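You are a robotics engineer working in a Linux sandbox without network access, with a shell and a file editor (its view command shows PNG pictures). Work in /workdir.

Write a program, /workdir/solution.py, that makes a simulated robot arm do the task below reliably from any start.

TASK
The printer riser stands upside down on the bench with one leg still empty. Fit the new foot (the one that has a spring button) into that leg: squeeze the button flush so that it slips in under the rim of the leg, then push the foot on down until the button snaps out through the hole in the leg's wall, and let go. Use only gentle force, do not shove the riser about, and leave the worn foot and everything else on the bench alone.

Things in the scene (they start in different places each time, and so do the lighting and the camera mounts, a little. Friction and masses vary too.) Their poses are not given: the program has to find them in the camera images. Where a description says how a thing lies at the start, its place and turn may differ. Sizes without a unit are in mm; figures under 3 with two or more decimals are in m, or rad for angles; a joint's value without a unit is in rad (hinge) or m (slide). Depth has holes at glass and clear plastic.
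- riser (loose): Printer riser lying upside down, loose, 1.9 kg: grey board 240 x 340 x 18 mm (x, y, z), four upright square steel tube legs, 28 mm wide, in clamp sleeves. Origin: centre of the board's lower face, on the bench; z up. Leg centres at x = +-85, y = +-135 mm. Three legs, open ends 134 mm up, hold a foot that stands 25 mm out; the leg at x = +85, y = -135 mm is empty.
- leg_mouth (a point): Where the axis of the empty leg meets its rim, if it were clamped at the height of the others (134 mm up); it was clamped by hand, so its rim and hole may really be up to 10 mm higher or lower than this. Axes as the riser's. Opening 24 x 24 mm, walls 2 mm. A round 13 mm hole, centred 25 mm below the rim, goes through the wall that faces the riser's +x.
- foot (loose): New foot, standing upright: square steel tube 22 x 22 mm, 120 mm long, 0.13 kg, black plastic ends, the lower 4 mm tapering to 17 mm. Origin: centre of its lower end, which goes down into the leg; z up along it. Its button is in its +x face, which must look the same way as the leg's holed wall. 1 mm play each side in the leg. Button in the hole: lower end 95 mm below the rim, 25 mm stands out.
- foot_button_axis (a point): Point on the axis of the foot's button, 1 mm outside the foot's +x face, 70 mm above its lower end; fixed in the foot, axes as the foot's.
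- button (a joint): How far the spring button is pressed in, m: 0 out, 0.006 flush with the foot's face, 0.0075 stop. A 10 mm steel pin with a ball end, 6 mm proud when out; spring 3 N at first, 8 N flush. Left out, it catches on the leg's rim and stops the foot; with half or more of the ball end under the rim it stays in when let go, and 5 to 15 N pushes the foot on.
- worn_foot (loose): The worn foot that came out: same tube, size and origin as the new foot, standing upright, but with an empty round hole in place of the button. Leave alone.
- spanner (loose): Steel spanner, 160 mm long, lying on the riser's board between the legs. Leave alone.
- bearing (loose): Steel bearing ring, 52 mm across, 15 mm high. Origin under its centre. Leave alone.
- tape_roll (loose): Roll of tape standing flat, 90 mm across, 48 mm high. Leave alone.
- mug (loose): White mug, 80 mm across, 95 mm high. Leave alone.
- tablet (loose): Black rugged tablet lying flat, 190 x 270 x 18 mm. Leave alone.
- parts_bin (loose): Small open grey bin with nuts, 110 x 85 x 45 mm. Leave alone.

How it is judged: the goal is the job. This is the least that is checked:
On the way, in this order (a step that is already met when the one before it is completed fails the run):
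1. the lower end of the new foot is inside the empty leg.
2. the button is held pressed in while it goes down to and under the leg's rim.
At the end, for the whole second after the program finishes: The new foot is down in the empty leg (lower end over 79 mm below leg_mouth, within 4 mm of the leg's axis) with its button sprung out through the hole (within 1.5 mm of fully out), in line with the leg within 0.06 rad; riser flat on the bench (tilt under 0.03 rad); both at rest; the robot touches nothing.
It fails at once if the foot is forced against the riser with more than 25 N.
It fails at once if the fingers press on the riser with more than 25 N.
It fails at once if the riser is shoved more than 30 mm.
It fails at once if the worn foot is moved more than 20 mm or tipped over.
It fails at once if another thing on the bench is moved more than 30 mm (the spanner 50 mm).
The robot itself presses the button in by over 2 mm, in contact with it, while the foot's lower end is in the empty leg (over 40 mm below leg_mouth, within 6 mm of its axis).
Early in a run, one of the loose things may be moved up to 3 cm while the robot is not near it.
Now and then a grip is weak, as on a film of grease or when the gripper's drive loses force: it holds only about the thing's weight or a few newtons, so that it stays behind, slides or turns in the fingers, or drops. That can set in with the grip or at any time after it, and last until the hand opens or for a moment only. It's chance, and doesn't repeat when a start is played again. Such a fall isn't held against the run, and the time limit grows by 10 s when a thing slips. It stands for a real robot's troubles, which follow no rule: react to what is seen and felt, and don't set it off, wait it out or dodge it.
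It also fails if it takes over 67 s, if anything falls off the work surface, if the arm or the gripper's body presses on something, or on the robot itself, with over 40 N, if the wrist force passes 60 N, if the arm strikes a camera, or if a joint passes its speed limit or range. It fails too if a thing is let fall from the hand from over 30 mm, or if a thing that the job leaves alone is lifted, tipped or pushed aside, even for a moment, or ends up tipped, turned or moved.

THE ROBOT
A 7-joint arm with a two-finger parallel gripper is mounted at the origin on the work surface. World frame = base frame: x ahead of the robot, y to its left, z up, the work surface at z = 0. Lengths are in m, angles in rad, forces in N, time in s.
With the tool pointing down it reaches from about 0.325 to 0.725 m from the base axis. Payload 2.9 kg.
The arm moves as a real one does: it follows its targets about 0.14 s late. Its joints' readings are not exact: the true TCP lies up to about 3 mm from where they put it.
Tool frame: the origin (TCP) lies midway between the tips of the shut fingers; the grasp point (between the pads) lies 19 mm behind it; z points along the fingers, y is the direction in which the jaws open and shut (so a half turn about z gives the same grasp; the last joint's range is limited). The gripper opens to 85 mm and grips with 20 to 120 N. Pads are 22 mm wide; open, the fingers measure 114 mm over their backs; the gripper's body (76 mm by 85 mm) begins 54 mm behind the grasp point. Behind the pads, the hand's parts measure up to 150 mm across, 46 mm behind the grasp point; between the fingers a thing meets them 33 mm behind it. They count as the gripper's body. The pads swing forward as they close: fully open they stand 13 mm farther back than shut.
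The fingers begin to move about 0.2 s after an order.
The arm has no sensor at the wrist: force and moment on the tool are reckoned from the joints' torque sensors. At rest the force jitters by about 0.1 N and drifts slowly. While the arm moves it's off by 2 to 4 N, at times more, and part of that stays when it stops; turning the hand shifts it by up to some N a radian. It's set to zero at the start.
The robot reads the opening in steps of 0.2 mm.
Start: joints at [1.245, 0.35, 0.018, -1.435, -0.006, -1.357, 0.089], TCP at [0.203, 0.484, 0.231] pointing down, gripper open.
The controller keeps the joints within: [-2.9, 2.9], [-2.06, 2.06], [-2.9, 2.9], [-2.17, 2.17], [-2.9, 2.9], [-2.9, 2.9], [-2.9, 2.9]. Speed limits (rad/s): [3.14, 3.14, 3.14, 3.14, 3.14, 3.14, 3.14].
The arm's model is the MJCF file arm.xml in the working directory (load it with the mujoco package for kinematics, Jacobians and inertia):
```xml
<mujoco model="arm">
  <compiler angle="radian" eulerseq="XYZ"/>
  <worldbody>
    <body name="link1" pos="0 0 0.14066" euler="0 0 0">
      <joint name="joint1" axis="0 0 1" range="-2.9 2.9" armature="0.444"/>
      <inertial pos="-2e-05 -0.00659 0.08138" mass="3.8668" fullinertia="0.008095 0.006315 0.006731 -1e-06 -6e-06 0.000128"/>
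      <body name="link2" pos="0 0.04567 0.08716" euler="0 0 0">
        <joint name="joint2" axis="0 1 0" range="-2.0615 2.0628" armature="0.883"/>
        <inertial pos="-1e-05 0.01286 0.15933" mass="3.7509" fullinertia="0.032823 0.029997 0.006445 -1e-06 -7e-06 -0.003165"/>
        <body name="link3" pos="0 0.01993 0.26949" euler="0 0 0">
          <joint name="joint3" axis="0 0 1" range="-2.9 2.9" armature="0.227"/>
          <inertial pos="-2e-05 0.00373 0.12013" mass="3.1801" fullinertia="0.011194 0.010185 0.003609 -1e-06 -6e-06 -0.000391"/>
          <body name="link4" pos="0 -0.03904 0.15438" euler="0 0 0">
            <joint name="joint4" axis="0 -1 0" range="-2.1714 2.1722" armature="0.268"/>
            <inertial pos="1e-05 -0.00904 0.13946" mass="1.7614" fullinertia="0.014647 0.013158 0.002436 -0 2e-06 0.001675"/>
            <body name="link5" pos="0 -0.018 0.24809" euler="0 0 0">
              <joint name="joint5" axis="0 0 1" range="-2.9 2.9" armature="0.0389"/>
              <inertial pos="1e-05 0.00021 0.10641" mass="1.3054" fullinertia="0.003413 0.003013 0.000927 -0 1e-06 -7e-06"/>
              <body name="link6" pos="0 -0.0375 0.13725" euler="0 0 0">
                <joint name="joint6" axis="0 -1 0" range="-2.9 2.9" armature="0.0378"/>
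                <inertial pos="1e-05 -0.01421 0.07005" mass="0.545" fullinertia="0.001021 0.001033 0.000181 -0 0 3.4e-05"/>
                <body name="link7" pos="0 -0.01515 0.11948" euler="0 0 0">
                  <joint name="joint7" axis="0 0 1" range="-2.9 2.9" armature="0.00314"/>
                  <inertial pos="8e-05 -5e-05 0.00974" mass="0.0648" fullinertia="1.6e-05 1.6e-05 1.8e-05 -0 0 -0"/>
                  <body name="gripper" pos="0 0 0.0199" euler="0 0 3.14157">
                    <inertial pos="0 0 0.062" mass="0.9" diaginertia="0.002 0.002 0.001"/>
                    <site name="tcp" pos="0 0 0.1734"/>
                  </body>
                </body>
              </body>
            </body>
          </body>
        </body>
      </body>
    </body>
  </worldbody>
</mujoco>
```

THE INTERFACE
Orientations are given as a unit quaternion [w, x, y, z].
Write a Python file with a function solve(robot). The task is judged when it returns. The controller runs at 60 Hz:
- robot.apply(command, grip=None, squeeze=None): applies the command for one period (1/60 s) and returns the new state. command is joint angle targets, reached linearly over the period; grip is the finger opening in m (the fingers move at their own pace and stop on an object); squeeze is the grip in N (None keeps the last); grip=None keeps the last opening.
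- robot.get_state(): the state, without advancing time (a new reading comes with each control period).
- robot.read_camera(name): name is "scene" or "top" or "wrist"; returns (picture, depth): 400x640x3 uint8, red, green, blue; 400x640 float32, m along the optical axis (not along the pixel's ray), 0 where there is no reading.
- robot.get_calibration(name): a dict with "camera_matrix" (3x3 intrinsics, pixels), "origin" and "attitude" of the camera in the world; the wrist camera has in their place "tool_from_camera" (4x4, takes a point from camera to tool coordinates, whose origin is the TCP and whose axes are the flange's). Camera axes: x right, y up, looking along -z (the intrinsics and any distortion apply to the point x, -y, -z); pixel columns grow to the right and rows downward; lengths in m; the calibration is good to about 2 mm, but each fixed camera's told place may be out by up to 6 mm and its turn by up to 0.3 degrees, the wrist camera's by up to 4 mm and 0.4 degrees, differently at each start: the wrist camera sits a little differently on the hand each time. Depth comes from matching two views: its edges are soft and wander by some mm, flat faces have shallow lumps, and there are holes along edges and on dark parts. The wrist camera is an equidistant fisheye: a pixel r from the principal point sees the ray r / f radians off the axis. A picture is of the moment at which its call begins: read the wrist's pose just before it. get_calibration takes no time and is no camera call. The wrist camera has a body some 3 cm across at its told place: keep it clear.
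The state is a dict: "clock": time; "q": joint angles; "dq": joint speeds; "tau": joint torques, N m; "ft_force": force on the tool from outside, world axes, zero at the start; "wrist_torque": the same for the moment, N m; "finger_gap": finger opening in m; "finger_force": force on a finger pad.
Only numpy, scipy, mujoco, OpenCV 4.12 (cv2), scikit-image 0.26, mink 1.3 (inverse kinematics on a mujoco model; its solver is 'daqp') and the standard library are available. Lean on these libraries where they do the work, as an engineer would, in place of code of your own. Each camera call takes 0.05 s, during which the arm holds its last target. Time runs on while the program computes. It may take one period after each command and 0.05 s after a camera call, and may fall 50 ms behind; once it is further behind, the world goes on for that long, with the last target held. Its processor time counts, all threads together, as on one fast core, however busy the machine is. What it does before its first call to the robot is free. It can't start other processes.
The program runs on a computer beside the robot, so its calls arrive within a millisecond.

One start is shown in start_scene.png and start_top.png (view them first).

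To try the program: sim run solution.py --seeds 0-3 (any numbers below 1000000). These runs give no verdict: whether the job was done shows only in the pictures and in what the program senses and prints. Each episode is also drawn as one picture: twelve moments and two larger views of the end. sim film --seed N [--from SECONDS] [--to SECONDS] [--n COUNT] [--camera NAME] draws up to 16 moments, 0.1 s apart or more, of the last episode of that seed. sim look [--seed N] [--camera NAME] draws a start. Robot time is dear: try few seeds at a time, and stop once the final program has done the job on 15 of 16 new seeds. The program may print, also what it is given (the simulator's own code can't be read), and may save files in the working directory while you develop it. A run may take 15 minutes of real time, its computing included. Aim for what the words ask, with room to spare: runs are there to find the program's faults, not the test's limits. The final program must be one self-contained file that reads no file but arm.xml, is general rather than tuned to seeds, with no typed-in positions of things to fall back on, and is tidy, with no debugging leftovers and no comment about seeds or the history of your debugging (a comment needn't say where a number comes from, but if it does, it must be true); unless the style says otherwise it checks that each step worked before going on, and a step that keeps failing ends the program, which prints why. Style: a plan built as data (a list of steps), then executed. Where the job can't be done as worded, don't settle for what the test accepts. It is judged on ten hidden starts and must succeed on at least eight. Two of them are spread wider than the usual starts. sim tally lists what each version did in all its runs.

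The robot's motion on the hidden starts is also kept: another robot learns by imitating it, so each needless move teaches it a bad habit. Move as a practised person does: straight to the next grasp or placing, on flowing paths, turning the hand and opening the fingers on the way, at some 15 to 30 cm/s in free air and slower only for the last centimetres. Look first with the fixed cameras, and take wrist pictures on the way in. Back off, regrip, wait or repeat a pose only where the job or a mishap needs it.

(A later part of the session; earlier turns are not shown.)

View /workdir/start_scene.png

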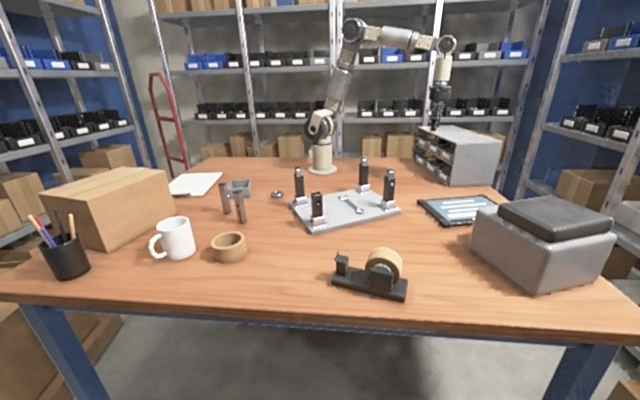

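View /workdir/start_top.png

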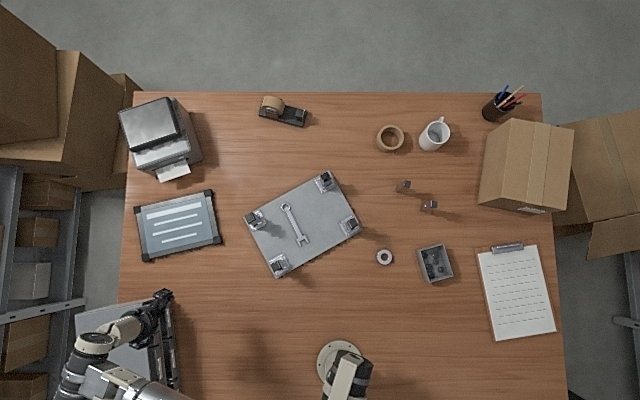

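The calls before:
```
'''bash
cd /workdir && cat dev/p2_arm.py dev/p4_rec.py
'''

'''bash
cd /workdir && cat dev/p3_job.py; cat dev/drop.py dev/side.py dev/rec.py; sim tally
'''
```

```text
# ------------------------------------------------------------------------------- arm

def overreach(pose):
    """How far the wrist would lie outside the arm's comfortable range; 0 if inside."""
    wrist = pose[:3] - 0.3128 * attitude(*pose[3:])[:, 2]
    distance = np.linalg.norm(wrist - 0.2278 * UP)
    return max(distance - 0.797, 0.39 - distance, 0.0)


def hand_yaw(yaw, place):
    """That turn of `yaw` which is nearest the middle of the last joint's range at a place."""
    middle = bearing(place) + 0.09
    return middle + wrap(yaw - middle)


def wrist_strain(yaw, place):
    return max(abs(yaw - bearing(place) - 0.09) - 2.6, 0.0)


def hand_hits(pose, gap, points):
    """Whether the hand or its camera would touch the bench or any of some points."""
    x, y, z = ((points - pose[:3]) @ attitude(*pose[3:])).T
    margin, back, side = 0.003, -z - tip_setback(gap), abs(y) - gap / 2
    knuckle = np.interp(back, [0.022, 0.044, 0.06, 0.09], [0.015, 0.033, 0.036, 0.050])
    fingers = ((back > -0.001) & (back < 0.11) & (side < knuckle + margin)
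               & (abs(x) < np.where(back < 0.034, 0.011, 0.020) + margin))
    body = (z < -0.065) & (z > -0.36) & (np.hypot(x, y) < np.where(z > -0.2, 0.052, 0.085))
    camera = (abs(z + 0.142) < 0.028) & (abs(x - 0.06) < 0.038) & (abs(y - 0.008) < 0.03)
    # Camera, gripper body and wrist, and the room each needs over the bench.
    bulges = np.array([[0.07, 0, -0.142], [0, 0, -0.09], [0, 0, -0.31]])
    low = pose[2] + bulges @ attitude(*pose[3:])[2] < [0.035, 0.05, 0.13]
    return low.any() or np.count_nonzero(fingers | body | camera) > 1


def between(*poses):
    """Poses along straight legs, a tenth of a second apart at a careful pace."""
    steps = [np.linspace(a, b, 2 + int(10 * max(np.linalg.norm((b - a)[:3]) / CAREFUL,
                                                np.linalg.norm((b - a)[3:]) / CAREFUL_TURN)))[1:]
             for a, b in zip(poses, poses[1:])]
    return np.concatenate(steps)


class Arm:
    """Flowing motion: a lead point runs along straight legs, and the hand follows its
    moving average, which rounds the corners and eases every start and stop."""

    BLEND = np.hanning(30)[1:-1] / np.hanning(30).sum()

    def __init__(self):
        self.model = mujoco.MjModel.from_xml_path("arm.xml")
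        self.commanded = mink.Configuration(self.model)
        self.measured = mink.Configuration(self.model)
        self.reach = mink.FrameTask("tcp", "site", 1.0, 0.3, lm_damping=1e-3)
        self.posture = mink.PostureTask(self.model, [0, 0, 0.003, 0, 0.003, 0, 0.004])
        self.limits = [mink.ConfigurationLimit(self.model, min_distance_from_limits=0.03)]

    def connect(self, robot):
        self.robot, self.state = robot, robot.get_state()
        calibration = robot.get_calibration("wrist")
        self.lens = Fisheye(calibration["camera_matrix"])
        self.told_mount = self.mount = np.array(calibration["tool_from_camera"])
        self.commanded.update(self.state["q"])
        self.gap, self.squeeze = None, SQUEEZE
        self.forces = deque([self.state["ft_force"]], maxlen=12)
        self.owed, self.turn_rate = 0, TURN_RATE
        hand = self.hand()
        self.halt(np.r_[hand[:3, 3], bearing(hand[:, 0]), 0.0])

    def hand(self):
        """The hand's pose, 4 x 4, as the joints tell it."""
        self.measured.update(self.state["q"])
        return self.measured.get_transform_frame_to_world("tcp", "site").as_matrix()

    @property
    def height(self):
        return self.hand()[2, 3]

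    @property
    def opening(self):
        return self.state["finger_gap"]

    def force(self, periods):
        return np.mean(list(self.forces)[-periods:], axis=0)

    def halt(self, pose):
        """Drop the route and make `pose` the target."""
        self.pose, self.lead, self.legs = np.array(pose), np.array(pose), []
        self.give = np.zeros(3)
        self.trail = deque([self.pose] * len(self.BLEND), maxlen=len(self.BLEND))

    def stop(self):
        """Stop at once, at the height that the hand has really reached."""
        self.halt(np.r_[(self.pose[:3] + self.give)[:2], self.height, self.pose[3:]])

    @property
    def moving(self):
        return bool(self.legs) or abs(self.pose - self.lead).max() > 1e-4

    def route(self, *legs):
        """Head on along legs of (pose, speed)."""
        self.legs = [(np.array(pose, float), speed) for pose, speed in legs]

    def shift(self, change):
        """Move what is left of the route."""
        self.lead = self.lead + change
        self.legs = [(pose + change, speed) for pose, speed in self.legs]

    def advance(self):
        time = DT
        while self.legs and time > 0:
            goal, speed = self.legs[0]
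            way = goal - self.lead
            needed = max(np.linalg.norm(way[:3]) / speed, np.linalg.norm(way[3:]) / self.turn_rate)
            self.lead = goal if needed <= time else self.lead + way * time / needed
            if needed <= time:
                self.legs.pop(0)
            time -= needed
        self.trail.append(self.lead)
        self.pose = self.BLEND @ np.array(self.trail)

    def solve(self, configuration, pose):
        self.reach.set_target(mink.SE3.from_rotation_and_translation(
            mink.SO3.from_matrix(attitude(*pose[3:])), pose[:3]))
        # Near the end of the last joint's range the elbow leans over to help it.
        self.posture.set_target(np.r_[np.zeros(6), np.clip(configuration.q[6], -2.3, 2.3)])
        for _ in range(2):
            step = mink.solve_ik(configuration, [self.reach, self.posture], 1.0, "daqp", 1e-8,
                                 limits=self.limits)
            configuration.integrate_inplace(step, 1.0)

    def rehearse(self, joints, poses):
        """The joints after following poses from between(); None if they could not keep up."""
        trial = mink.Configuration(self.model, joints)
        for pose in poses:
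            before = trial.q
            self.solve(trial, pose)
            error = self.reach.compute_error(trial)
            if abs(trial.q - before).max() > 0.25 or abs(error * [1, 1, 1, 0.1, 0.1, 0.1]).max() > 0.003:
                return None
        return trial.q

    def tick(self, periods=1):
        """Send the target that lies some periods farther along the route."""
        for _ in range(periods + self.owed):
            self.advance()
        self.owed = 0
        self.solve(self.commanded, self.pose + np.r_[self.give, 0, 0])
        self.state = self.robot.apply(self.commanded.q, self.gap, self.squeeze)
        self.forces.append(self.state["ft_force"])

    def wait(self, seconds):
        for _ in range(round(seconds / DT)):
            self.tick()

    def wait_for(self, condition, seconds=1.5):
        for _ in range(round(seconds / DT)):
            if condition():
                break
            self.tick()

    def finish(self):
        """Run to the end of the route."""
        while self.moving:
            self.tick()

    def comply(self, rest):
        """Yield to sideways force beyond the noise about the reading `rest`."""
        push = (self.force(4) - rest) * [1, 1, 0]
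        size = np.linalg.norm(push)
        if size > 3.0:
            self.give = (self.give + 0.0004 * (size - 3.0) * push / size * DT).clip(-0.003, 0.003)

    def feel(self, rest, limit, meanwhile=lambda: None):
        """Run to the end of the route, but stop if the upward force grows by more than `limit`
        (N, or a function giving that) over the reading `rest`.  Returns whether it did."""
        lag = 12
        while lag:
            self.tick()
            if self.force(2)[2] - rest[2] > (limit() if callable(limit) else limit):
                self.stop()
                return True
            meanwhile()
            lag -= not self.moving
        return False

    def snapshot(self):
        """A wrist picture in the world and in the tool frame.  The target runs ahead before
        the call and catches up after it, so that the hand keeps its pace."""
        self.tick(2)
        hand = self.hand()
        rgb, depth = self.robot.read_camera("wrist")
        self.owed = 2
        return (Picture(rgb, depth, self.lens, hand @ self.mount),
                Picture(rgb, depth, self.lens, self.mount))


    # -- after a drop

    def look_for_foot(self):
        """Look about from above the place where the foot was lost: it may stand in the leg,
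        stand on the bench, or lie somewhere."""
        arm, place = self.arm, self.last_seen if self.last_seen is not None else self.feet[0].top
        arm.gap, arm.squeeze = OPEN_GAP, SQUEEZE
        known = np.concatenate([self.clutter] + [foot.points() for foot in self.others])
        for outward in (0.0, 0.16, -0.14):
            view = self.viewpoint(place + outward * heading(bearing(place)), 0.27)
            rise = np.r_[arm.lead[:2], max(arm.lead[2], 0.22), arm.lead[3:]]
            if abs(arm.lead[4]) > 0.1:
                arm.turn_rate = CAREFUL_TURN
            arm.route((rise, CAREFUL), (view, TRAVEL))
            arm.finish()
            arm.wait(0.3)
            picture, _ = arm.snapshot()
            self.top = top_height(picture, self.mouth, self.mouth[2] + 0.015, self.mouth[2] + 0.075)
            if self.top:
                return Stage.ON_RIM
            things = new_things(picture, known)
            bars = [bar for bar in map(fit_bar, things) if bar]
            log(self, 'things', [(len(t), t.mean(0)) for t in things], bars)
            if bars:
                self.fallen = min(bars, key=lambda bar: np.linalg.norm(bar[0] - place))
                self.around = picture.cloud(np.s_[::3, ::3]).reshape(-1, 3)
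                self.others += [foot for foot in self.feet if foot is not self.foot]
                self.feet = []
                return Stage.LYING
            peaks = [thing[np.argsort(thing[:, 2])[-10]] for thing in things]
            tops = [cap for peak in peaks if peak[2] > FOOT_LENGTH - 0.008
                    for cap in find_caps(picture, peak, 0.02)]
            if tops:
                self.feet = [Foot(top) for top in tops]
                return Stage.STANDING
        raise Mishap("it is nowhere to be seen", None)

    def inspect_fallen(self):
        """Look at the lying foot from close above.  Returns its top end, its axis towards the
        tapered end, and the points to keep clear of."""
        arm, (centre, axis) = self.arm, self.fallen
        known, view = self.obstacles(), self.viewpoint(centre, 0.27)
        low = view
        for height in centre[2] + np.arange(0.18, 0.05, -0.02):
            pose = self.viewpoint(centre, height)
            if hand_hits(raised(pose, -0.015), OPEN_GAP + 0.02, known):
                break
            low = pose
        arm.route((np.r_[low[:2], max(low[2], 0.2), low[3:]], TRAVEL), (low, TRAVEL))
        arm.finish()
        taper = 0.0
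        for _ in range(3):
            picture, _ = arm.snapshot()
            p = picture.cloud(np.s_[:, :]).reshape(-1, 3)
            s = (p - centre) @ axis
            off = p - centre - s[:, None] * axis
            own = (abs(s) < 0.069) & (np.linalg.norm(off, axis=1) < 0.021)
            centre, axis = fit_bar(p[own & (off[:, 2] > 0)]) or (centre, axis)
            taper += end_rounding(picture, centre, axis) - end_rounding(picture, centre, -axis)
            log(self, 'fallen', centre, axis, taper, low[2])
        axis = axis if taper > 0 else -axis
        near = ~own & (np.linalg.norm(p[:, :2] - centre[:2], axis=1) < 0.1) & (p[:, 2] < low[2] - 0.01)
        far = (np.linalg.norm(known[:, :2] - centre[:2], axis=1) > 0.09) | (known[:, 2] > 0.05)
        return centre - FOOT_LENGTH / 2 * axis, axis, np.concatenate([p[near][::6], known[far]])

    def free_spots(self, place):
        """Bare spots of the bench with room about them, the nearest to a place first."""
        p = self.around[np.linalg.norm(self.around[:, :2] - place[:2], axis=1) < 0.4]
        radius = np.hypot(p[:, 0], p[:, 1])
        bare = p[(abs(p[:, 2]) < 0.005) & (radius > 0.42) & (radius < 0.64)][::5]
        room = cKDTree(self.obstacles()[:, :2]).query(bare[:, :2])[0]
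        things = p[(p[:, 2] > 0.007) & (p[:, 2] < 0.05)]
        bare = bare[(room > 0.075) & (cKDTree(things[:, :2]).query(bare[:, :2])[0] > 0.025)]
        spots = []
        while len(bare) and len(spots) < 5:
            spot = bare[np.argmin(np.linalg.norm(bare - place, axis=1))]
            near = np.linalg.norm(bare - spot, axis=1)
            spots.append(np.r_[spot[:2], np.median(bare[near < 0.03, 2])])
            bare = bare[near > 0.08]
        return spots

    def clear_way(self, joints, poses, gap, obstacles, load=()):
        """The joints at the end of a way that the arm can follow and that keeps the hand, and
        points that it carries, clear of the obstacles; otherwise None."""
        poses = between(*poses)
        if any(overreach(pose) for pose in poses):
            return None
        high = obstacles[obstacles[:, 2] > 0.03]
        for pose in poses[::-1]:
            if hand_hits(pose, gap, obstacles if pose[2] < 0.06 else high) or any(
                    (np.linalg.norm(high - pose[:3] - attitude(*pose[3:]) @ point, axis=1) < 0.025).any()
                    for point in load):
                return None
        return self.arm.rehearse(joints, poses)

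    def ways_to_pick(self, top, axis, obstacles):
        """Grips across the lying foot, with the hand leaning over its top end so that it has less
        far to tilt afterwards: the poses that lead to each, and the joints there."""
        arm = self.arm
        for lean, back, side in itertools.product((0.75, 0.5, 0.25), (0.03, 0.055, 0.085), (1, -1)):
            point = top + back * axis
            yaw = hand_yaw(bearing(side * axis), point)
            grip = np.r_[point + FOOT_HALF * (np.sin(lean) - 0.65) * UP, yaw, side * lean]
            near = grip - np.r_[0.05 * attitude(*grip[3:])[:, 2], 0, 0]
            poses = [np.r_[arm.lead[:2], 0.21, arm.lead[3:]], np.r_[near[:2], 0.21, near[3:]], near, grip]
            if not hand_hits(grip, WIDE_GAP, obstacles):
                joints = self.clear_way(arm.commanded.q, [arm.lead] + poses, WIDE_GAP, obstacles)
                if joints is not None:
                    yield poses, joints

    def ways_to_stand(self, joints, grip, end, axis, spots, obstacles):
        """Ways from a grip on the lying foot to stand it on a spot, and from there back up."""
        turn = attitude(*grip[3:])
        end, axis = (end - grip[:3]) @ turn, axis @ turn
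        pitch = -np.arctan2(axis[0], axis[2])
        load = [end - k * axis for k in (0.0, 0.04, 0.08, 0.12)]
        for spot, height in itertools.product(spots, (0.17, 0.29)):
            yaws = [hand_yaw(yaw, spot) for yaw in grip[3] + np.arange(10) * np.pi / 5]
            for yaw in sorted(yaws, key=lambda yaw: abs(yaw - grip[3])):
                put = np.r_[spot - attitude(yaw, pitch) @ end, yaw, pitch]
                away = put - np.r_[0.06 * attitude(yaw, pitch)[:, 2], 0, 0]
                there = [np.r_[grip[:2], height, grip[3:]], np.r_[put[:2], height, put[3:]], put]
                back = [away, np.r_[away[:2], 0.2, away[3:]], self.viewpoint(spot)]
                if overreach(put) or overreach(away) or hand_hits(put, WIDE_GAP, obstacles):
                    continue
                q = self.clear_way(joints, [grip] + there, 2 * FOOT_HALF, obstacles, load)
                if q is not None and self.clear_way(q, [put] + back, WIDE_GAP, obstacles) is not None:
                    yield there, back, spot

    def stand_up(self):
        """Pick the lying foot up, turn it upright and stand it on a free spot of the bench."""
        arm = self.arm
        top, axis, obstacles = self.inspect_fallen()
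        end, spots = top + FOOT_LENGTH * axis, self.free_spots(self.fallen[0])
        ways = ((pick, *way) for pick, joints in self.ways_to_pick(top, axis, obstacles)
                for way in self.ways_to_stand(joints, pick[-1], end, axis, spots, obstacles))
        pick, there, back, spot = next(ways, (None,) * 4)
        log(self, 'way', pick, there, spots)
        if pick is None:
            raise Mishap("it lies where the hand cannot get at it", None)
        arm.gap, arm.squeeze, arm.turn_rate = WIDE_GAP, FIRM_SQUEEZE, CAREFUL_TURN
        self.last_seen = top

        def ease_down(pose, way, beyond, meanwhile=lambda: None):
            arm.wait_for(lambda: not arm.legs, 12.0)
            way = np.r_[way, 0, 0]
            arm.route((pose - 0.008 * way, 0.06), (pose + beyond * way, 0.012))
            arm.wait(0.4)
            return arm.feel(arm.force(12), 6.0, meanwhile)

        arm.route(*[(pose, CAREFUL) for pose in pick[:-1]])
        ease_down(pick[-1], attitude(*pick[-1][3:])[:, 2], 0.0)
        self.shut()
        arm.wait(0.1)
        log(self, 'picked', arm.opening, arm.hand()[:3, 3] - pick[-1][:3])
        arm.route(*[(pose, CAREFUL) for pose in there[:-1] + [raised(there[-1], 0.05)]])
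        while arm.legs:
            self.travel(DT)
        touched = ease_down(there[-1], -UP, 0.008, self.check_held)
        log(self, 'stood', touched, arm.height - there[-1][2])
        arm.gap = WIDE_GAP
        arm.wait_for(lambda: arm.opening > 0.04)
        arm.route((back[0], APPROACH), *[(pose, CAREFUL) for pose in back[1:]])
        arm.wait_for(lambda: not arm.legs, 8.0)
        self.last_seen = spot
        if not touched:
            raise Mishap("the foot did not meet the bench", Stage.LOST)
        self.feet = [Foot(spot + FOOT_LENGTH * UP)]
```

```text
# ------------------------------------------------------------------------------- job

@dataclass
class Foot:
    """A standing foot: the centre of its top, and what has been seen of its four faces."""
    top: np.ndarray
    yaw: float = None
    votes: np.ndarray = field(default_factory=lambda: np.zeros(4))

    def observe(self, picture, top, yaw):
        turn = 0.0 if self.yaw is None else wrap(yaw - self.yaw, np.pi / 2)
        if abs(turn) > 0.5:
            self.votes[:] = 0
        self.top, self.yaw = top, yaw if self.yaw is None else self.yaw + turn
        for face, normal in enumerate(face_normals(self.yaw)):
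            self.votes[face] += {True: 2, False: -1, None: 0}[shows_button(picture, top, normal)]

    @property
    def button_yaw(self):
        return self.yaw + self.votes.argmax() * np.pi / 2

    def points(self):
        grid = np.array(list(itertools.product(np.linspace(-FOOT_HALF, FOOT_HALF, 7), repeat=2)))
        level = self.top + grid @ face_normals(self.yaw or 0.0)[:2]
        return np.concatenate([level - drop * UP for drop in (0.0, 0.02, 0.04, 0.06)])


class Job:
    """The steps of the plan, and what they have found out so far."""

    def __init__(self, arm):
        self.arm = arm
        self.mounts = []        # sightings of the wrist camera's pose on the hand
        self.clutter = None     # points of all that stands on the bench, but for the loose feet
        self.feet = []          # the standing feet that may be the new one
        self.others = []        # those that are not
        self.foot = None        # the new one
        self.mouth = self.leg_yaw = None
        self.rim = None         # the hand's height when its fingertips touch the rim
        self.grip_turn = None   # the hand's yaw less the button's
        self.grip_pose = None
        self.helds = []         # sightings of the foot in the hand since it last moved there
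        self.top = None         # height of the foot's top once it stands in the leg
        self.last_seen = None   # where a dropped foot was last known to be
        self.fallen = None      # centre and axis of a lying foot
        self.around = None      # points of the bench and things about it

    # -- finding the new foot

    def survey(self):
        cloud = bench_cloud(self.arm.robot)
        posts = find_posts(cloud)
        origin, turn = find_riser(posts)
        leg = origin + turn * EMPTY_LEG
        self.mouth, self.leg_yaw = np.array([leg.real, leg.imag, RIM_HEIGHT]), np.angle(turn)
        local = (posts[:, :2] @ [1, 1j] - origin) / turn
        standing = (abs(local.real) > BOARD_HALF[0]) | (abs(local.imag) > BOARD_HALF[1])
        standing &= abs(posts[:, 2] - FOOT_LENGTH + 0.004) < 0.009
        standing &= np.hypot(posts[:, 0], posts[:, 1]) < 0.78
        standing &= np.linalg.norm(posts[:, :2] - self.arm.pose[:2], axis=1) > 0.15
        self.feet = [Foot(np.r_[post[:2], FOOT_LENGTH]) for post in posts[standing]]
        if not self.feet:
            raise Mishap("no standing foot was seen", Stage.UNSEEN)
        p = cloud[(cloud[..., 2] > 0.012) & (cloud[..., 2] < 0.26)]
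        keep = (0.2 < np.hypot(p[:, 0], p[:, 1])) & (np.hypot(p[:, 0], p[:, 1]) < 1.0)
        for foot in self.feet:
            keep &= np.linalg.norm(p[:, :2] - foot.top[:2], axis=1) > 0.032
        self.clutter = p[keep]
        self.calibrate()
        log(self, self.mouth, self.leg_yaw, [f.top for f in self.feet])

    def calibrate(self):
        _, picture = self.arm.snapshot()
        picture.camera = self.arm.told_mount
        mount = locate_camera(picture, self.arm.opening)
        if mount is not None:
            self.mounts.append(mount)
            self.arm.mount = np.median(self.mounts, axis=0)

    def watch_feet(self):
        """Take a picture, and learn from it where the standing feet are and what they show."""
        picture, _ = self.arm.snapshot()
        everyone = self.feet + self.others
        for foot in everyone:
            if np.linalg.norm(foot.top - picture.eye) > 0.43:
                continue
            caps = [cap for cap in find_caps(picture, foot.top, 0.042)
                    if all(np.linalg.norm(cap - other.top) > 0.014
                           for other in everyone if other is not foot)]
            if caps:
                seen = fit_cap(picture, min(caps, key=lambda cap: np.linalg.norm(cap - foot.top)))
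                if seen:
                    foot.observe(picture, *seen)

    def viewpoint(self, eye, height=LOOK_HEIGHT):
        """The hand's pose that brings the camera over a place, or as near as it reaches."""
        yaw = bearing(eye)
        pose = np.r_[eye[:2] - self.arm.mount[0, 3] * heading(yaw)[:2], height, yaw, 0.0]
        pose[:2] *= 1 - 1.2 * overreach(pose) / np.linalg.norm(pose[:2])
        return pose

    def next_eye(self, visited):
        """Where the camera sees the most faces not yet ruled out, for the least way."""
        steps = np.arange(-0.12, 0.121, 0.03)
        eyes = np.array([foot.top + [x, y, 0] for foot in self.feet for x in steps for y in steps])
        outward = eyes[:, :2] / np.linalg.norm(eyes[:, :2], axis=1, keepdims=True)
        gain = np.zeros(len(eyes))
        for foot in self.feet:
            away = eyes - foot.top
            in_view = (abs((away[:, :2] * outward).sum(1) - 0.005) < 0.075) & (
                np.linalg.norm(away, axis=1) < 0.2)
            facing = away @ face_normals(foot.yaw or 0.0).T > 0.045
            gain += in_view * (facing @ 8.0 ** np.minimum(foot.votes, 0))
        ways = np.linalg.norm(eyes[:, None, :2] - np.array(visited)[:, :2], axis=-1)
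        return eyes[np.argmax(gain * (ways.min(1) > 0.04) / (ways[:, -1] + 0.1))]

    def find_button(self):
        """Fly over the feet, looking at their faces, until one shows the button."""
        arm = self.arm
        tops = np.array([foot.top for foot in self.feet])
        middle = tops.mean(0)
        way = heading(bearing(middle - arm.pose[:3]))
        eyes = [middle + way * (((tops - middle) @ way).max() + 0.06)]
        rise = np.r_[arm.lead[:2], max(arm.lead[2], 0.19), arm.lead[3:]]
        arm.route((rise, TRAVEL), (self.viewpoint(eyes[0]), TRAVEL))
        for _ in range(4):
            if len(self.mounts) < 3:
                arm.wait(0.2)
                self.calibrate()
        if not self.mounts:
            raise Mishap("the wrist camera did not find the fingertips", Stage.STANDING)
        arm.gap = OPEN_GAP
        arm.wait_for(lambda: np.linalg.norm(tops[:, :2] - arm.pose[:2], axis=1).min() < 0.33, 4.0)
        while len(eyes) < (8 if any(foot.yaw is not None for foot in self.feet) else 3):
            arrived = np.linalg.norm(arm.pose - arm.lead) < 0.02 and not arm.legs
            self.watch_feet()
            self.foot = max(self.feet, key=lambda foot: foot.votes.max())
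            if self.foot.votes.max() > 0:
                log(self, 'found', [(f.top, f.yaw, f.votes) for f in self.feet])
                return
            if arrived:
                eyes.append(self.next_eye(eyes))
                log(self, 'another view', eyes[-1], [(f.top, f.yaw, f.votes) for f in self.feet])
                arm.route((self.viewpoint(eyes[-1]), 0.2))
            arm.wait(0.15)
        raise Mishap("no standing foot shows a button", Stage.LOST)

    # -- picking it up

    def obstacles(self):
        return np.concatenate([self.clutter] + [foot.points() for foot in self.feet + self.others
                                                if foot is not self.foot])

    def grip_at(self, turn, depth):
        """The hand's pose for a grip.  A pad on the button meets the foot first, so the hand
        stands a little towards it."""
        button = self.foot.button_yaw
        offset = 0.0015 * heading(button) * (depth == GRIP_DEPTH)
        return np.r_[self.foot.top + offset - depth * UP, button + turn, 0.0]

    def choose_grip(self):
        """(turn, depth): on the button if there is room, and with the least turning."""
        obstacles, button = self.obstacles(), self.foot.button_yaw
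        options = []
        for depth, quarter in [(GRIP_DEPTH, 1), (GRIP_DEPTH, 3)] + [
                (SHALLOW_GRIP_DEPTH, quarter) for quarter in range(4)]:
            pick = hand_yaw(button + quarter * np.pi / 2, self.foot.top)
            put = hand_yaw(self.leg_yaw + quarter * np.pi / 2, self.mouth)
            cost = abs(pick - self.arm.lead[3]) + 0.6 * abs(put - pick)
            cost += 6 * (wrist_strain(pick, self.foot.top) + wrist_strain(put, self.mouth))
            cost += 20 * (depth != GRIP_DEPTH) + 10 * (quarter % 2 == 0)
            cost += 100 * hand_hits(self.grip_at(pick - button, depth), OPEN_GAP, obstacles)
            options.append((cost, pick - button, depth))
        return min(options)[1:]

    def shut(self):
        """Close on the foot.  Returns whether the button's spring was felt on the way."""
        arm, sprung = self.arm, False
        arm.gap = 0.0
        for _ in range(60):
            arm.tick()
            sprung |= 0.0228 < arm.opening < 0.0285 and arm.state["finger_force"] > 2.0
            if arm.state["finger_force"] > 25 or arm.opening < 0.015:
                break
        return sprung

    def grasp(self):
        arm, foot = self.arm, self.foot
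        arm.gap, arm.squeeze = OPEN_GAP, SQUEEZE
        turn, depth = self.choose_grip()
        goal = self.grip_at(turn, depth)
        arm.route((raised(goal, depth + 0.05), TRAVEL), (goal, APPROACH))
        sightings = 0
        while arm.lead[2] > foot.top[2] - 0.012:
            before = foot.top
            self.watch_feet()
            sightings += foot.top is not before and arm.height < foot.top[2] + 0.12
            change = self.grip_at(turn, depth) - goal
            if (foot.votes.max() <= 0 or abs(change[3]) > 0.5
                    or len(arm.legs) == 1 and np.linalg.norm(change[:2]) > 0.006):
                arm.route((raised(goal, depth + 0.06), TRAVEL))
                raise Mishap("the foot is not as it was seen", Stage.STANDING)
            if depth == GRIP_DEPTH and hand_hits(goal + change, OPEN_GAP, self.obstacles()):
                turn, depth = self.choose_grip()
                goal = self.grip_at(turn, depth)
                arm.route((raised(goal, depth + 0.05), TRAVEL), (goal, APPROACH))
            else:
                arm.shift(change)
                goal = goal + change
            arm.wait(0.15)
        if not sightings:
            arm.route((raised(goal, depth + 0.06), TRAVEL))
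            raise Mishap("the foot is no longer in sight", Stage.LOST)
        rest = arm.force(12)
        self.last_seen = foot.top
        while arm.moving:
            arm.tick()
            if arm.force(2)[2] - rest[2] > 10:
                arm.stop()
                self.leave(depth + 0.03)
                raise Mishap("the hand met something on its way down", Stage.STANDING)
        sprung = self.shut()
        log(self, 'gripped', arm.opening, sprung, depth, arm.hand()[:3, 3] - goal[:3])
        if not 0.02 < arm.opening < 0.0235 or depth == GRIP_DEPTH and not sprung:
            self.leave(depth + 0.03)
            foot.votes[:] = 0
            raise Mishap("the fingers did not close on the foot and its button", Stage.STANDING)
        self.others += [other for other in self.feet if other is not foot]
        self.feet = [foot]
        self.grip_turn, self.grip_pose = turn, goal
        self.helds = []
        self.held = Held(np.array([0, 0, FOOT_LENGTH - depth]), 0.0, depth)

    def leave(self, height):
        """Open the fingers and draw the hand straight up."""
        self.arm.gap = OPEN_GAP
        self.arm.wait_for(lambda: self.arm.opening > 0.03)
        self.arm.route((raised(self.arm.pose, height), 0.15))
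        self.arm.wait_for(lambda: not self.arm.legs)

    # -- carrying it

    def watch_held(self):
        """Take a picture, and learn from it how the foot sits in the hand."""
        world, tool = self.arm.snapshot()
        held = fit_held(tool)
        if held:
            if abs(held.depth - self.held.depth) > 0.002 or abs(held.pitch - self.held.pitch) > 0.02:
                log(self, 'SLID', held, self.arm.state['finger_force'], self.arm.height)
                self.helds = []
                self.arm.squeeze = FIRM_SQUEEZE
            self.helds = self.helds[-4:] + [held]
            self.held = Held(*(np.median(values, axis=0) for values in zip(*self.helds)))
        else:
            log(self, 'no held fit', self.arm.opening)
        return world

    def check_held(self):
        arm = self.arm
        if arm.opening < 0.015:
            if arm.height < self.mouth[2] + 0.08:
                arm.stop()
            arm.route((raised(arm.pose, 0.01), TRAVEL))
            raise Mishap("the foot slipped out of the fingers", Stage.LOST)
        self.last_seen = arm.hand()[:3, 3]

    def travel(self, seconds):
        for _ in range(round(seconds / DT)):
            self.arm.tick()
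            self.check_held()

    def lift(self):
        """Raise the foot clear of its neighbours; put it down again if the grip is weak."""
        arm, start, depth = self.arm, self.grip_pose, self.held.depth
        arm.route((raised(start, CARRY_HEIGHT), 0.2))
        periods = 0
        while arm.lead[2] < start[2] + 0.13:
            arm.tick()
            self.check_held()
            periods += 1
            if periods % 14 == 0 and periods > 14:
                self.watch_held()
            if arm.state["finger_force"] < 12 or depth - self.held.depth > 0.006:
                break
        else:
            return
        arm.stop()
        arm.wait(0.15)
        self.watch_held()
        ground = raised(start, depth - self.held.depth)
        if arm.height > ground[2] + 0.002:
            arm.route((raised(ground, min(0.006, arm.height - ground[2])), 0.08), (ground, 0.012))
            arm.feel(arm.force(8), 5.0, self.check_held)
        self.leave(self.held.depth + 0.02)
        raise Mishap("the grip was weak", Stage.CHOSEN)

    def over_leg(self, height, aside=(0.0, 0.0)):
        """The hand's pose that holds the foot upright with its end at a height over the rim,
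        and aside of the leg by so much along the tool's x and y."""
        yaw = self.put_yaw + wrap(self.leg_yaw - self.put_yaw, np.pi / 2)
        pitch = -self.held.pitch if abs(self.held.pitch) > 0.015 else 0.0
        end = self.mouth + height * UP + attitude(yaw, 0.0)[:, :2] @ aside
        return np.r_[end - attitude(yaw, pitch) @ self.held.end, yaw, pitch]

    def carry(self):
        """Bring the foot to a place just short of the leg, from which the camera sees the whole
        mouth past it, measure the mouth, and go on to it."""
        arm = self.arm
        self.put_yaw = hand_yaw(self.leg_yaw + self.grip_turn, self.mouth)
        views = [(0.055, (-0.02, 0)), (0.05, (0, 0.037)), (0.05, (0, -0.037)),
                 (0.025, (-0.03, 0)), (0.02, (0, 0.035)), (0.02, (0, -0.035))]

        def detour(view):
            pose = self.over_leg(*view)
            return (np.linalg.norm(pose[:2] - arm.lead[:2]) + np.linalg.norm(view[1])
                    + 100 * overreach(pose) + (view[0] < 0.04))

        view = min(views, key=detour)
        goal = self.over_leg(*view)
        way = goal - arm.lead
        length = np.linalg.norm(way[:2])
        if length < 0.1:
            arm.route((np.r_[arm.lead[:2], goal[2], arm.lead[3:]], APPROACH), (goal, APPROACH))
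        else:
            clear = CARRY_HEIGHT + self.held.end[2]
            first, last = arm.lead + way * 0.045 / length, goal - way * min(0.1 / length, 0.5)
            first[2], last[2] = clear, max(clear - 0.008, goal[2])
            arm.route((first, TRAVEL), (last, TRAVEL), (goal, 0.2))
        sightings, weights, close, waited = [], [], 0, 0
        while close < 3:
            self.travel(0.25 if arm.legs and not close else 0.05)
            before = self.over_leg(0.0)
            picture = self.watch_held()
            distance = np.linalg.norm(arm.hand()[:2, 3] - self.mouth[:2])
            seen = fit_mouth(picture, self.mouth, self.leg_yaw) if distance < 0.2 else None
            if seen:
                sightings.append(np.r_[seen])
                weights.append(1 / max(distance, 0.04) ** 2)
                mean = np.average(sightings, axis=0, weights=weights)
                self.mouth, self.leg_yaw = mean[:3], mean[3]
                log(self, 'mouth', round(distance, 3), seen[0], round(seen[1], 3), self.held.end)
            arm.shift(self.over_leg(0.0) - before)
            waited += not arm.legs
            if close:
                close += 1
            elif seen and distance < 0.05 or sightings and waited > 8:
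                close = 1
                arm.route((self.over_leg(view[0] / 2), 0.08), (self.over_leg(0.006), 0.06))
            elif waited > 8:
                raise Mishap("the mouth of the leg was not seen", Stage.LIFTED)
        log(self, view, self.held)

    # -- fitting it

    def insert(self):
        """Lower the foot into the leg until the fingertips, or a button that is out, meet the rim."""
        arm = self.arm
        while arm.legs:
            self.travel(DT)
        arm.wait_for(lambda: np.linalg.norm(arm.hand()[:2, 3] - arm.pose[:2]) < 0.002, 1.0)
        rest, depth, periods = arm.force(12), self.held.depth, itertools.count(1)

        def descent():
            """Slow where the foot enters, and where the pads or the button may meet the rim."""
            level = self.over_leg(0.0)
            level[2] += self.held.depth - depth
            sunk = FOOT_LENGTH - depth if self.on_button(depth) else BUTTON_HEIGHT - BUTTON_RADIUS
            legs = [(-0.005, 0.018), (0.005 - sunk, 0.045), (-0.006 - sunk, 0.008)]
            return [(raised(level, z), speed) for z, speed in legs if level[2] + z < arm.lead[2]]

        def watch():
            nonlocal depth
            arm.comply(rest)
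            self.check_held()
            if next(periods) % 20 == 0 and len(arm.legs) > 1:
                height = arm.height
                top = top_height(arm.snapshot()[0], self.mouth, height, height + 0.06)
                if top and top - arm.height < depth - 0.003:
                    depth = top - arm.height
                    log(self, 'SLID in', depth)
                    arm.route(*descent())

        arm.route(*descent())
        touched = arm.feel(rest, 5.0, watch)
        sunk = self.mouth[2] - arm.height + FOOT_LENGTH - depth
        log(self, 'touch', touched, 'tips - seen', arm.height - self.mouth[2], 'sunk', sunk, 'give', arm.give)
        if sunk < 0.057:
            raise Mishap("the foot did not slide into the leg", Stage.LIFTED)
        return self.let_go(touched and self.on_button(depth) and sunk > FOOT_LENGTH - depth - 0.005)

    def on_button(self, depth):
        return depth > GRIP_DEPTH - 0.0025 and abs(self.held.pitch) < 0.06

    def let_go(self, on_rim):
        """Release the foot in the leg and see how it stands.  If the fingertips were on the rim
        the button should be under it, and the hand goes straight on upwards."""
        arm = self.arm
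        start, height = arm.pose, arm.height
        arm.gap = OPEN_GAP
        if on_rim:
            self.rim = height
            arm.wait(0.05)
            arm.route((raised(start, FOOT_LENGTH - BUTTON_HEIGHT + 0.005), 0.15))
        arm.wait(0.45)
        self.top = top_height(arm.snapshot()[0], self.mouth, self.mouth[2] + 0.015,
                              self.mouth[2] + 0.075)
        log(self, 'let go', on_rim, self.top and self.top - height)
        if self.top is None:
            self.last_seen = self.mouth
            raise Mishap("the foot is not to be seen in the leg", Stage.LOST)
        under = on_rim and self.top - self.rim < FOOT_LENGTH - BUTTON_HEIGHT + 0.0012
        return Stage.UNDER_RIM if under else Stage.ON_RIM

    def press_button(self):
        """The button rests on the rim: squeeze it flush, and lower it under the rim."""
        arm = self.arm
        arm.gap, arm.squeeze = OPEN_GAP, SQUEEZE
        yaw = min((hand_yaw(self.leg_yaw + s * np.pi / 2, self.mouth) for s in (1, -1)),
                  key=lambda yaw: abs(yaw - arm.lead[3]) + 6 * wrist_strain(yaw, self.mouth))
        goal = np.r_[self.mouth + 0.001 * heading(self.leg_yaw), yaw, 0.0]
        goal[2] = max(self.top - GRIP_DEPTH, self.mouth[2] - 0.003)
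        legs = [(raised(goal, 0.004), 0.06), (goal, 0.012)]
        if np.linalg.norm(arm.lead[:2] - goal[:2]) > 0.006 or abs(arm.lead - goal)[3:].max() > 0.1:
            above = max(self.top + 0.035, arm.lead[2])
            legs = [(np.r_[arm.lead[:2], above, arm.lead[3:]], 0.15),
                    (np.r_[goal[:2], above, goal[3:]], TRAVEL),
                    (np.r_[goal[:2], self.top + 0.02, goal[3:]], 0.15)] + legs
        elif arm.lead[2] < goal[2] + 0.004:
            legs = legs[1:]
        arm.route(*legs)
        arm.wait_for(lambda: len(arm.legs) < 3, 6.0)
        arm.feel(arm.force(12), 7.0)
        sprung = self.shut()
        log(self, 'regrip', sprung, arm.opening, arm.height - self.mouth[2])
        rest = arm.force(12)
        arm.route((np.r_[arm.pose[:2], self.mouth[2] - 0.006, arm.pose[3:]], 0.008))
        touched = arm.feel(rest, 6.0, lambda: arm.comply(rest))
        log(self, 'sunk', touched, arm.height - self.mouth[2])
        if self.let_go(touched and arm.height < self.mouth[2] + 0.005) is not Stage.UNDER_RIM:
            raise Mishap("the button did not stay under the rim", Stage.ON_RIM)

    def push_home(self):
        """Push on the foot's top with the shut fingers until the button, out in the hole, stops it."""
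        arm = self.arm
        arm.wait_for(lambda: arm.height > self.top - 0.014)
        arm.gap = 0.0
        arm.wait_for(lambda: arm.opening < 0.02)
        seat = np.r_[arm.lead[:2], self.rim + FOOT_LENGTH - SEATED_DEPTH, arm.lead[3], 0.0]
        arm.route((raised(seat, 0.001), 0.028), (raised(seat, -0.006), 0.007))
        stopped = arm.feel(arm.force(10), lambda: 18.0 if arm.height > seat[2] else 4.5)
        miss = arm.height - seat[2]
        log(self, 'pushed', stopped, arm.height - self.rim)
        arm.route((raised(arm.pose, 0.07), 0.15))
        if miss > 0.002:
            self.last_seen = self.mouth
            raise Mishap("the foot would not be pushed down", Stage.LOST)
        if not stopped:
            raise Mishap("the button did not catch in the hole", None)

    def check_seat(self):
        arm = self.arm
        arm.finish()
        seat = self.rim + FOOT_LENGTH - SEATED_DEPTH
        top = top_height(arm.snapshot()[0], self.mouth, seat - 0.015, seat + 0.04)
        log(self, 'seat', top and top - self.rim)
        if top is None or not -0.0045 < top - seat < 0.002:
            self.last_seen = self.mouth
            raise Mishap("the foot does not stand at its seat", Stage.LOST)

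#RECOVERY

Step = namedtuple("Step", "name needs action gives tries")

PLAN = [
    Step("survey the bench", Stage.UNSEEN, Job.survey, Stage.STANDING, 3),
    Step("find the button", Stage.STANDING, Job.find_button, Stage.CHOSEN, 6),
    Step("grip the foot on its button", Stage.CHOSEN, Job.grasp, Stage.GRIPPED, 6),
    Step("lift the foot", Stage.GRIPPED, Job.lift, Stage.LIFTED, 5),
    Step("carry it to the leg", Stage.LIFTED, Job.carry, Stage.OVER_LEG, 5),
    Step("lower it into the leg", Stage.OVER_LEG, Job.insert, Stage.UNDER_RIM, 4),
    Step("push it home", Stage.UNDER_RIM, Job.push_home, Stage.PUSHED, 3),
    Step("check the seat", Stage.PUSHED, Job.check_seat, Stage.SEATED, 3),
    # Only after a slip, a drop, or a grip that had to stay off the button:
    Step("squeeze the button at the rim", Stage.ON_RIM, Job.press_button, Stage.UNDER_RIM, 4),
    Step("look for the foot", Stage.LOST, Job.look_for_foot, Stage.STANDING, 5),
    Step("stand the foot up", Stage.LYING, Job.stand_up, Stage.STANDING, 3),
]


def solve(robot):
    """Run the step that fits the stage reached, until the foot is seated.  A step that ends
    otherwise than planned returns its stage; one that fails raises a Mishap."""
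    arm = Arm()
    job = Job(arm)
    arm.connect(robot)
    stage, runs, why = Stage.UNSEEN, Counter(), ""
    while stage is not Stage.SEATED:
        step = next((step for step in PLAN if step.needs is stage), None)
        if step is None or runs[step.name] == step.tries:
            print(f"Gave up: {why}.")
            arm.finish()
            return
        runs[step.name] += 1
        arm.turn_rate = TURN_RATE
        try:
            stage = step.action(job) or step.gives
        except Mishap as mishap:
            stage, why = mishap.stage, f"could not {step.name}: {mishap}"
            print(f"At {arm.state['clock']:.1f} s, {why}.")
    print("The foot is fitted.")

_travel = Job.travel
def travel(self, seconds):
    if not hasattr(self, 'when'):
        self.when = self.arm.state['clock'] + np.random.default_rng().uniform(0.0, 1.8)
    if self.when and self.arm.state['clock'] > self.when:
        self.when = 0; log(self, 'FORCED DROP', self.arm.hand()[:3, 3])
        self.arm.gap = .03; self.arm.wait(.25); self.arm.gap = 0.0
    _travel(self, seconds)
Job.travel = travel

_solve0 = solve
def solve(robot):
    jobs = []
    init = Job.__init__
    def spy(s, *a): jobs.append(s); init(s, *a)
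    Job.__init__ = spy
    _solve0(robot)
    job = jobs[0]; arm = job.arm; p = arm.pose.copy(); n = heading(job.leg_yaw); h = heading(p[3])
    arm.gap = .085
    p[2] = job.rim + .06
    arm.route((p, .1)); arm.finish()
    for q in (np.r_[p[:2] + .03 * n[:2] - .07 * h[:2], job.rim + .03, p[3:]], np.r_[p[:2] + .10 * n[:2] - .07 * h[:2], job.rim + .03, p[3:]]):
        arm.route((np.r_[q[:2], p[2:]], .15), (q, .1)); arm.finish(); arm.wait(.4); arm.snapshot()


_solve = solve
def solve(robot):
    import pickle
    np.set_printoptions(suppress=True, linewidth=200, precision=4, legacy='1.25')
    jobs = []
    init = Job.__init__
    def spy(s, *a): jobs.append(s); init(s, *a)
    Job.__init__ = spy
    class R:
        f = None
        def put(s, k, v):
            if s.f is None:
                tag = '%.5f' % robot.get_calibration('top')['origin'][0]
                print('tag', tag)
                import glob, os
                for old in glob.glob(f'/workdir/data/run_{tag}.pkl+*'): os.remove(old)
                s.f = open(f'/workdir/data/run_{tag}.pkl', 'wb', buffering=0)
                s.put('cal', robot.get_calibration('wrist')); s.put('top', robot.get_calibration('top'))
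            if s.f.tell() > 40e6:
                s.f = open(s.f.name + '+', 'wb', buffering=0)
            s.f.write(pickle.dumps((k, v)))
        def note(s):
            s.put('mount', jobs[0].arm.mount)
            s.put('job', {k: v for k, v in vars(jobs[0]).items() if isinstance(v, (float, int, np.ndarray)) and np.size(v) < 50})
        def __getattr__(s, n): return getattr(robot, n)
        def apply(s, c, grip=None, squeeze=None):
            st = robot.apply(c, grip, squeeze); s.put('log', dict(st, qc=np.array(c), grip=grip)); return st
        def read_camera(s, n):
            st = robot.get_state(); r = robot.read_camera(n); s.put('pics', dict(name=n, st=st, rgb=r[0], d=r[1]))
            if jobs: s.note()
            return r
    r = R()
    try: _solve(r)
    finally: r.note()
version 1, dev/grab.py: 13 runs, on seeds 0-11; peak wrist force 0 N, highest fall 0 mm, largest shift of a thing to be left alone 0 mm
version 2, dev/ex1.py: 4 runs, on seeds 0-3; peak wrist force 5 N, highest fall 0 mm, largest shift of a thing to be left alone 0 mm
version 3, dev/ex2.py: 8 runs, on seeds 4-11; peak wrist force 60 N, highest fall 0 mm, largest shift of a thing to be left alone 5 mm
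version 4, dev/run.py: 4 runs, on seeds 0-3; peak wrist force 12 N, highest fall 0 mm, largest shift of a thing to be left alone 0 mm
version 5, dev/run.py: 4 runs, on seeds 0-3; peak wrist force 9 N, highest fall 3 mm, largest shift of a thing to be left alone 0 mm
version 6, dev/run.py: 4 runs, on seeds 0-3; peak wrist force 9 N, highest fall 4 mm, largest shift of a thing to be left alone 1 mm
version 7, dev/run.py: 1 runs, on seeds 1; peak wrist force 11 N, highest fall 3 mm, largest shift of a thing to be left alone 1 mm
version 8, dev/run.py: 12 runs, on seeds 4-15; peak wrist force 17 N, highest fall 4 mm, largest shift of a thing to be left alone 3 mm
version 9, dev/run.py: 4 runs, on seeds 16-19; peak wrist force 9 N, highest fall 132 mm, largest shift of a thing to be left alone 0 mm
version 10, dev/run.py: 4 runs, on seeds 16-19; peak wrist force 60 N, highest fall 150 mm, largest shift of a thing to be left alone 8 mm
The program as it stands hasn't run.
```

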